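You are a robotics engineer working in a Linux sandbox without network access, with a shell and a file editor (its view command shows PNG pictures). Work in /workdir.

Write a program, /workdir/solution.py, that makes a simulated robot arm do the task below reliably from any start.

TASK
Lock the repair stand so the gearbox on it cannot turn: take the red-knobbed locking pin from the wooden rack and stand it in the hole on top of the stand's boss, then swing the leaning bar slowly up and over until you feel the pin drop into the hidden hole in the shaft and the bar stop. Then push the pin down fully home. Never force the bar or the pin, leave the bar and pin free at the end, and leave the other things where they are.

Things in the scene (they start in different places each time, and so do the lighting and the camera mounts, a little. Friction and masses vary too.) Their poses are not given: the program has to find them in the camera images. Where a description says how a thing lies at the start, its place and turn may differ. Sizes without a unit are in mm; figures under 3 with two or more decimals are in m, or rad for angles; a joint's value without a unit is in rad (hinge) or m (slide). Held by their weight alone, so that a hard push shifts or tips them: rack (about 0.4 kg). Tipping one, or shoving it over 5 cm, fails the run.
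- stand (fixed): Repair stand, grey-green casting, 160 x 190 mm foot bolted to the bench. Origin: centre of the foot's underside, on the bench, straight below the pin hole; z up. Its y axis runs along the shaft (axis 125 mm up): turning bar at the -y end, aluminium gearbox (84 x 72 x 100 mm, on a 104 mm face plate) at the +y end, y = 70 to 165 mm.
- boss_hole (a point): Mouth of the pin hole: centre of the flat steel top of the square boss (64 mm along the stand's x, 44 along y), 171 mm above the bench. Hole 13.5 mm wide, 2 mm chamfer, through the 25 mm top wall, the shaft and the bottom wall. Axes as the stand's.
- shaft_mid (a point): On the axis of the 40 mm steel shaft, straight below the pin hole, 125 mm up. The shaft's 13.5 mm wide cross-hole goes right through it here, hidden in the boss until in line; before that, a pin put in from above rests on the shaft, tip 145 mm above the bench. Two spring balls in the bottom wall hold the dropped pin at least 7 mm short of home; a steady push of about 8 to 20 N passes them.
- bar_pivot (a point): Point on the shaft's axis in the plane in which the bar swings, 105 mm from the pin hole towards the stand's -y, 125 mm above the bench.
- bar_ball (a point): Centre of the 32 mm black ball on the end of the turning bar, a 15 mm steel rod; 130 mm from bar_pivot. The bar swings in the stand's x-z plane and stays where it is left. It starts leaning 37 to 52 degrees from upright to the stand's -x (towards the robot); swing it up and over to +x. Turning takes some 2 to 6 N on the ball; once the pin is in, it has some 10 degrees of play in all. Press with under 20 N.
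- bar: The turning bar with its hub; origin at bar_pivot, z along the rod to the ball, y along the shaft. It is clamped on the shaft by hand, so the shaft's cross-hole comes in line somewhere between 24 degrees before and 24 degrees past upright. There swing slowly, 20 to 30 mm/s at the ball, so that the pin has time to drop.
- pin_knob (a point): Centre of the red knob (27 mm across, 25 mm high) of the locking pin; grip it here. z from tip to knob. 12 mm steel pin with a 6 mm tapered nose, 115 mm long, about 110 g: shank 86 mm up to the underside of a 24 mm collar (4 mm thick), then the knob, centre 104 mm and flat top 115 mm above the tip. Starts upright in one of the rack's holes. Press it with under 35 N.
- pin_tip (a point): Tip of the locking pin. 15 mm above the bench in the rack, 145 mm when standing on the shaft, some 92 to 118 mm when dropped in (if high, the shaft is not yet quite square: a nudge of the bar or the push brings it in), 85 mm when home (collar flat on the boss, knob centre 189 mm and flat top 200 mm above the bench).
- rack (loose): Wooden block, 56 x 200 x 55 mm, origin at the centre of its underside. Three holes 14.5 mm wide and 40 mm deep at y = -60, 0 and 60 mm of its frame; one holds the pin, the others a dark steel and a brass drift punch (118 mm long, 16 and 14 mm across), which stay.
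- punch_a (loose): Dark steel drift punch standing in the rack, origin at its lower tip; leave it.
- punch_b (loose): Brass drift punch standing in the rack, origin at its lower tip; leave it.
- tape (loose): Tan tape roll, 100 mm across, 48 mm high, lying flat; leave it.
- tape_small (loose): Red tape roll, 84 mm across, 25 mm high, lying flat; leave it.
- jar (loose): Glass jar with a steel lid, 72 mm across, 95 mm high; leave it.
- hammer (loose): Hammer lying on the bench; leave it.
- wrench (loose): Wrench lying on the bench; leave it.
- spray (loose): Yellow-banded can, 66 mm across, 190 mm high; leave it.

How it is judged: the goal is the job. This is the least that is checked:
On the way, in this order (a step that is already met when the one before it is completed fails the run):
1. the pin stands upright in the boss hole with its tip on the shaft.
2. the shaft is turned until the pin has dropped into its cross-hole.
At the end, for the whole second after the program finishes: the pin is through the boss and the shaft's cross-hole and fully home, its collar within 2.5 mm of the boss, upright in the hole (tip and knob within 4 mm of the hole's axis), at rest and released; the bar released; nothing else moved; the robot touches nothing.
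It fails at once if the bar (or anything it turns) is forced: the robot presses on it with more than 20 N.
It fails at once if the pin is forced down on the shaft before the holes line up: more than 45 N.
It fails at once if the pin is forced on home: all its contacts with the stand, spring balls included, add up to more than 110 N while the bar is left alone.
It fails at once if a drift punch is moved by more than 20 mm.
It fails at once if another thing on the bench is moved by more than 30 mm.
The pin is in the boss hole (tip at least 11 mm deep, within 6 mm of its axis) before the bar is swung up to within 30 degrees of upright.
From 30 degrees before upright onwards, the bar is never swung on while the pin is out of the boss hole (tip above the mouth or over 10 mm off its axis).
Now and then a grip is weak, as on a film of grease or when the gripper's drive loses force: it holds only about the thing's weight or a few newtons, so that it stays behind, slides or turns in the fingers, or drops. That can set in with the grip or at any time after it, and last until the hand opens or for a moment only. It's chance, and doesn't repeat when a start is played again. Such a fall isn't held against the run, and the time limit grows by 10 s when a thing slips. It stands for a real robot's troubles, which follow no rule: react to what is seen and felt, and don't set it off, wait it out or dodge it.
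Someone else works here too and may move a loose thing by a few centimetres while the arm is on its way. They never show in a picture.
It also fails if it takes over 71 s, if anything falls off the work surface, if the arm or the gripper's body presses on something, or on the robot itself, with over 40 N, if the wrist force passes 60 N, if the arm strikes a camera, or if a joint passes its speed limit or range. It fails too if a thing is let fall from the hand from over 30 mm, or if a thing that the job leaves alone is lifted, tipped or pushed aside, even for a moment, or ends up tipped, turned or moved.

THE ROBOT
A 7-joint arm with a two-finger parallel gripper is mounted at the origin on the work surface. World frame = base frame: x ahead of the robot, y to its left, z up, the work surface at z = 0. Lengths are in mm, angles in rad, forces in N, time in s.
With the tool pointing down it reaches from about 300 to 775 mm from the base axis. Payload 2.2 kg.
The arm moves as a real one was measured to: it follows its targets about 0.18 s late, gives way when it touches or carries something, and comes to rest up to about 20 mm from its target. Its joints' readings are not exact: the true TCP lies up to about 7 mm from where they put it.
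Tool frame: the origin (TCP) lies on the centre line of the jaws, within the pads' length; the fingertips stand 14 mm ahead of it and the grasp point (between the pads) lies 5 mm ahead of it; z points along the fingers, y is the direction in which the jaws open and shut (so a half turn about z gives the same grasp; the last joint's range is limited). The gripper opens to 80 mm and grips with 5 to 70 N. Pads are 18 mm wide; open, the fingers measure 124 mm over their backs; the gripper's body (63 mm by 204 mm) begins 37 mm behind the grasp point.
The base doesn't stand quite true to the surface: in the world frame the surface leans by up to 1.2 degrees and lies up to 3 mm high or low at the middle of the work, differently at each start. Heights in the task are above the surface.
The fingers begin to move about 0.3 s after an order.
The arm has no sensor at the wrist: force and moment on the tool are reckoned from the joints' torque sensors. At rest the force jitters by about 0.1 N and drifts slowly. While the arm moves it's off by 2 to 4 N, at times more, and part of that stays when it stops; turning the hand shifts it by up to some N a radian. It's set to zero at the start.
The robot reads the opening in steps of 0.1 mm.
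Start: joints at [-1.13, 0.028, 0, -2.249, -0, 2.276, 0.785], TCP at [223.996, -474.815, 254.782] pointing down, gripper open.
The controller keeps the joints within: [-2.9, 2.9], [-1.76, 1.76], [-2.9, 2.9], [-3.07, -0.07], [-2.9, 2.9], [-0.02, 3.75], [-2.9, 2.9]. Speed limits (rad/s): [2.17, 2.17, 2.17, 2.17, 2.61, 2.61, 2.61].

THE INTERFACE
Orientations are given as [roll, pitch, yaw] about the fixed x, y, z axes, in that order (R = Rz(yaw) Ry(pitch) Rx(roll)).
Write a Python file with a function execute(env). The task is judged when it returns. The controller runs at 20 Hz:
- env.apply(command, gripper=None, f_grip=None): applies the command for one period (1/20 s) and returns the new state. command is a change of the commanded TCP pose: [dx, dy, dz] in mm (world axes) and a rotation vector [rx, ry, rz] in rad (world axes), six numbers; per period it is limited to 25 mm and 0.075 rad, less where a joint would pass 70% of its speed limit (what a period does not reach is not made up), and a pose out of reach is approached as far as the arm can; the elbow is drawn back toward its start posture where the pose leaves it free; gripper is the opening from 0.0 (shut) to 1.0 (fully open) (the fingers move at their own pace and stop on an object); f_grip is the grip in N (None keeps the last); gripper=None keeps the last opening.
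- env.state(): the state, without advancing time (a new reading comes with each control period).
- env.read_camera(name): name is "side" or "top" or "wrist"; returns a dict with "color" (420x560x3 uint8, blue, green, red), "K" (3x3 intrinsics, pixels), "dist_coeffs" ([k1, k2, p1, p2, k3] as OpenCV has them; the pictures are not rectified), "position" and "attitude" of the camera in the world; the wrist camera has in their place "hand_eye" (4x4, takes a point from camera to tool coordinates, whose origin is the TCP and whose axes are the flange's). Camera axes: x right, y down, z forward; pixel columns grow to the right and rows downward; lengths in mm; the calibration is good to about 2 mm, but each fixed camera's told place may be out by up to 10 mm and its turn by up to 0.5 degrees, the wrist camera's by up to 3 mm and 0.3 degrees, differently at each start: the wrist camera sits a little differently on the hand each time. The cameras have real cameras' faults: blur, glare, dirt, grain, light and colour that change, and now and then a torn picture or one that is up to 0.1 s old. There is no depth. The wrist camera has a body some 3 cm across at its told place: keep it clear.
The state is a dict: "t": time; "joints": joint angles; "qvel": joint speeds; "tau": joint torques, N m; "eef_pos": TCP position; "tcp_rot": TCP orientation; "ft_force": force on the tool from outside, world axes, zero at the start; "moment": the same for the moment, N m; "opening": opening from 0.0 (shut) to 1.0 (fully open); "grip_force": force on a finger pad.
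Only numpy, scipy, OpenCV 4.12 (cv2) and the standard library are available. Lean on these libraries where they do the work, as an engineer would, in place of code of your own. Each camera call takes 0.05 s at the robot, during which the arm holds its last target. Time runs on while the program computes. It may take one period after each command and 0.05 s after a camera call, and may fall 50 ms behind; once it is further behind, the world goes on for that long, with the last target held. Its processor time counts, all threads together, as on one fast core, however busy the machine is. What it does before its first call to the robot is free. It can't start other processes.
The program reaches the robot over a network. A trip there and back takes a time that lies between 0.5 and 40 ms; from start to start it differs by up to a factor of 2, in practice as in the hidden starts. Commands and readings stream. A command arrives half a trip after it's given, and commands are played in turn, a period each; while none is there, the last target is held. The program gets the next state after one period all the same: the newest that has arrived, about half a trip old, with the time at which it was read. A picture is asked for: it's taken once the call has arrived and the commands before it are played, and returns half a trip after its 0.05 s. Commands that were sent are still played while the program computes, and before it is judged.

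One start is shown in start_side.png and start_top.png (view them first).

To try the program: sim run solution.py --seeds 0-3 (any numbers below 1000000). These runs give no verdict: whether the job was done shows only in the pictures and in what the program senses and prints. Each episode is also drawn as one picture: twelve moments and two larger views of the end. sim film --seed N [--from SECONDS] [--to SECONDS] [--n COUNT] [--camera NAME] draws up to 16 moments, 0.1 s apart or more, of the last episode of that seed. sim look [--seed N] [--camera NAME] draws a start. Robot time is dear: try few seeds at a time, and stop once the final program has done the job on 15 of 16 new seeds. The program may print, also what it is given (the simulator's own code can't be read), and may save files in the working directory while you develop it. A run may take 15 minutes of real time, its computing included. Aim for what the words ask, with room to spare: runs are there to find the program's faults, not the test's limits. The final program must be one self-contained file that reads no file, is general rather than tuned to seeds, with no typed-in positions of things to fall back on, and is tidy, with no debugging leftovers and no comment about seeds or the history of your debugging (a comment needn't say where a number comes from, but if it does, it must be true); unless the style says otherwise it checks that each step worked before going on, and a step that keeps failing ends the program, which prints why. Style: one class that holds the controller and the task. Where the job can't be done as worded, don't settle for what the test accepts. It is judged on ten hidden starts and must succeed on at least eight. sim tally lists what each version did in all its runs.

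View /workdir/start_side.png

View /workdir/start_top.png

```bash
cd /workdir; ls -la; sim --help; sim run --help; sim look --help; sim film --help; nproc; python3 -c "import sys;print(sys.version)"; pip list 2>/dev/null
```

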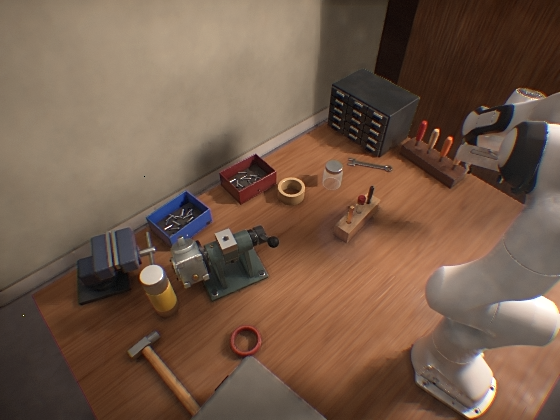

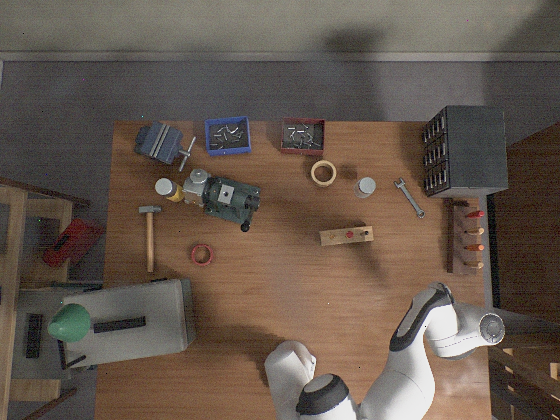

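```text
total 780
drwxr-xr-x  3 agent agent   4096 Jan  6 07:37 .
drwxr-xr-x 23 root  root    4096 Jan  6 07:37 ..
drwxr-xr-x  2 agent agent   4096 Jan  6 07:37 pics
-rw-r--r--  1 agent agent 317692 Jan  1  1970 start_side.png
-rw-r--r--  1 agent agent 464591 Jan  1  1970 start_top.png
usage: sim [-h] {run,look,film,tally} ...

positional arguments:
  {run,look,film,tally}

options:
  -h, --help            show this help message and exit
usage: sim run [-h] [--seeds SEEDS] [--film] program

positional arguments:
  program

options:
  -h, --help     show this help message and exit
  --seeds SEEDS
  --film
usage: sim look [-h] [--seed SEED] [--camera CAMERA]

options:
  -h, --help       show this help message and exit
  --seed SEED
  --camera CAMERA
usage: sim film [-h] [--seed SEED] [--from START] [--to STOP] [--n N]
                [--camera CAMERA]

options:
  -h, --help       show this help message and exit
  --seed SEED
  --from START
  --to STOP
  --n N
  --camera CAMERA
4
3.13.15 (main, Aug  5 2026, 12:25:43) [GCC 15.3.0]
```

```bash
cd /workdir; for s in 1 2 3; do sim look --seed $s; done; sim look --seed 1 --camera wrist; ls pics; sim tally; python3 -c "import cv2,scipy,numpy;print(cv2.__version__,scipy.__version__,numpy.__version__)"; python3 -c "import matplotlib"
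```

```text
picture: /workdir/pics/look_1.png
picture: /workdir/pics/look_2.png
picture: /workdir/pics/look_3.png
picture: /workdir/pics/look_4.png
look_1.png
look_2.png
look_3.png
look_4.png
no runs yet
4.12.0 1.16.1 2.3.5
Traceback (most recent call last):
  File "<string>", line 1, in <module>
    import matplotlib
ModuleNotFoundError: No module named 'matplotlib'
```

View /workdir/pics/look_1.png

View /workdir/pics/look_2.png

View /workdir/pics/look_4.png

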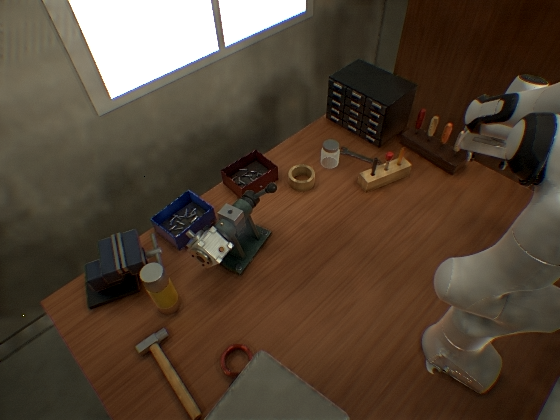

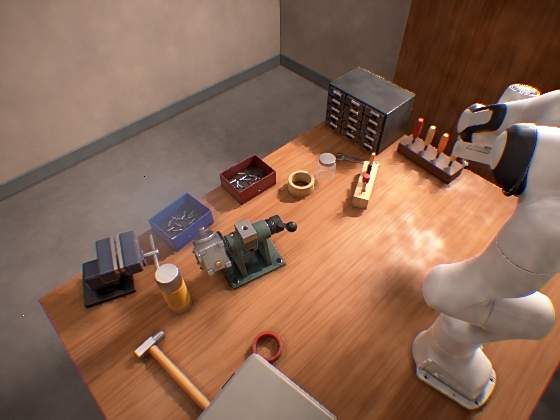

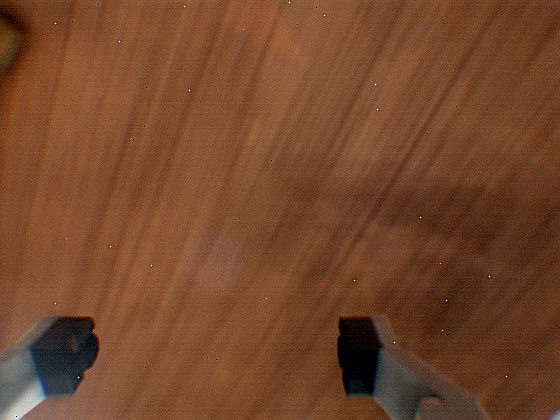

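```bash
mkdir -p /workdir/dev/d0; cd /workdir; cat > dev/probe0.py <<'E'
import numpy as np, pickle, time, os
def execute(env):
    s=env.state()
    d={n:[env.read_camera(n) for _ in range(2)] for n in ("top","side","wrist")}
    d['s']=s
    k=len(os.listdir('/workdir/dev/d0'))
    pickle.dump(d,open('/workdir/dev/d0/%d.pkl'%int(time.time()*1000),'wb'))
    np.set_printoptions(precision=3,suppress=True)
    print(s)
    for n in ("top","side","wrist"):
        print(n,{k:v for k,v in d[n][0].items() if k!='color'})
E
time sim run dev/probe0.py --seeds 0-1; ls dev/d0 . pics
```

```text
seed 0: ran (1.62 s)
  peaks (forces smoothed over 0.04 s; joint_speed as a share of its limit): {'wrist_N': 0.08, 'joint_speed': 0.0}
  printed:
    {'t': 0.0, 'joints': array([-1.13 ,  0.032,  0.   , -2.249,  0.   ,  2.276,  0.785]), 'qvel': array([-0.002, -0.001, -0.002, -0.   ,  0.001,  0.003,  0.   ]), 'tau': array([ -0.134, -29.676,  -0.091,  21.387,   0.478,   2.432,   0.052]), 'eef_pos': array([ 223.825, -474.448,  252.499]), 'tcp_rot': array([-3.142,  0.004, -1.13 ]), 'ft_force': array([0., 0., 0.]), 'moment': array([-0.002, -0.001, -0.003]), 'grip_force': 0.0, 'opening': 1.0006211180124223}
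    top {'K': array([[360.955,   0.   , 279.5  ],
           [  0.   , 360.955, 209.5  ],
           [  0.   ,   0.   ,   1.   ]]), 'dist_coeffs': array([-0.,  0.,  0.,  0.,  0.]), 'position': array([ 385.771,   20.289, 1427.018]), 'attitude': array([-2.993,  0.01 , -1.581])}
    side {'K': array([[377.475,   0.   , 287.941],
           [  0.   , 377.067, 210.025],
           [  0.   ,   0.   ,   1.   ]]), 'dist_coeffs': array([-0.055,  0.064,  0.   , -0.   , -0.021]), 'position': array([  41.158,  533.135, 1032.605]), 'attitude': array([-2.454, -0.004, -2.319])}
    wrist {'K': array([[341.915,   0.   , 277.767],
           [  0.   , 341.46 , 210.314],
           [  0.   ,   0.   ,   1.   ]]), 'dist_coeffs': array([-0.052,  0.059,  0.   ,  0.001, -0.019]), 'hand_eye': array([[ -0.   ,  -0.937,  -0.35 ,  75.262],
           [  1.   ,  -0.   ,   0.   ,  18.492],
           [ -0.   ,  -0.35 ,   0.937, -78.072],
           [  0.   ,   0.   ,   0.   ,   1.   ]])}
seed 1: ran (1.62 s)
  peaks (forces smoothed over 0.04 s; joint_speed as a share of its limit): {'wrist_N': 0.06, 'joint_speed': 0.0}
  printed:
    {'t': 0.0, 'joints': array([-1.13 ,  0.032,  0.   , -2.249,  0.   ,  2.276,  0.785]), 'qvel': array([-0.002, -0.001,  0.002,  0.001,  0.001,  0.002,  0.001]), 'tau': array([  0.456, -29.761,   0.481,  21.347,   0.474,   2.425,   0.052]), 'eef_pos': array([ 223.824, -474.449,  252.495]), 'tcp_rot': array([-3.142,  0.004, -1.13 ]), 'ft_force': array([0., 0., 0.]), 'moment': array([ 0.003, -0.007,  0.002]), 'grip_force': 0.0, 'opening': 1.0006211180124223}
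    top {'K': array([[360.955,   0.   , 279.5  ],
           [  0.   , 360.955, 209.5  ],
           [  0.   ,   0.   ,   1.   ]]), 'dist_coeffs': array([-0.,  0.,  0.,  0.,  0.]), 'position': array([ 386.744,   49.84 , 1445.404]), 'attitude': array([-3.001,  0.006, -1.591])}
    side {'K': array([[377.475,   0.   , 287.941],
           [  0.   , 377.067, 210.025],
           [  0.   ,   0.   ,   1.   ]]), 'dist_coeffs': array([-0.055,  0.064,  0.   , -0.   , -0.021]), 'position': array([  57.76 ,  559.654, 1047.029]), 'attitude': array([-2.462, -0.   , -2.355])}
    wrist {'K': array([[341.915,   0.   , 277.767],
           [  0.   , 341.46 , 210.314],
           [  0.   ,   0.   ,   1.   ]]), 'dist_coeffs': array([-0.052,  0.059,  0.   ,  0.001, -0.019]), 'hand_eye': array([[ -0.   ,  -0.937,  -0.35 ,  75.262],
           [  1.   ,  -0.   ,   0.   ,  18.491],
           [ -0.   ,  -0.35 ,   0.937, -78.071],
           [  0.   ,   0.   ,   0.   ,   1.   ]])}
2 run
.:
dev
pics
start_side.png
start_top.png

dev/d0:
1799221080932.pkl
1799221081855.pkl

pics:
look_1.png
look_2.png
look_3.png
look_4.png

real	0m5.728s
user	0m0.025s
sys	0m0.012s
```

```bash
cd /workdir; sed -i '/print(/d;/for n in ("top","side","wrist"):$/d' dev/probe0.py; cat dev/probe0.py; sim run dev/probe0.py --seeds 2-19 >/dev/null; cat > dev/m0.py <<'E'
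import pickle,glob,cv2,numpy as np
F=sorted(glob.glob('/workdir/dev/d0/*.pkl'));D=[pickle.load(open(f,'rb')) for f in F]
print(len(D))
for n,(x0,y0,w,h) in (('top',(150,130,300,170)),('side',(150,130,300,190))):
    ims=[cv2.resize(d[n][0]['color'][y0:y0+h,x0:x0+w],None,fx=1.6,fy=1.6,interpolation=cv2.INTER_CUBIC) for d in D]
    cv2.imwrite(f'/workdir/dev/{n}.png',np.vstack([np.hstack(ims[i:i+4]) for i in range(0,20,4)]))
E
python3 dev/m0.py
```

View /workdir/dev/top.png

View /workdir/dev/side.png

```text
import numpy as np, pickle, time, os
def execute(env):
    s=env.state()
    d={n:[env.read_camera(n) for _ in range(2)] for n in ("top","side","wrist")}
    d['s']=s
    k=len(os.listdir('/workdir/dev/d0'))
    pickle.dump(d,open('/workdir/dev/d0/%d.pkl'%int(time.time()*1000),'wb'))
    np.set_printoptions(precision=3,suppress=True)
20
```

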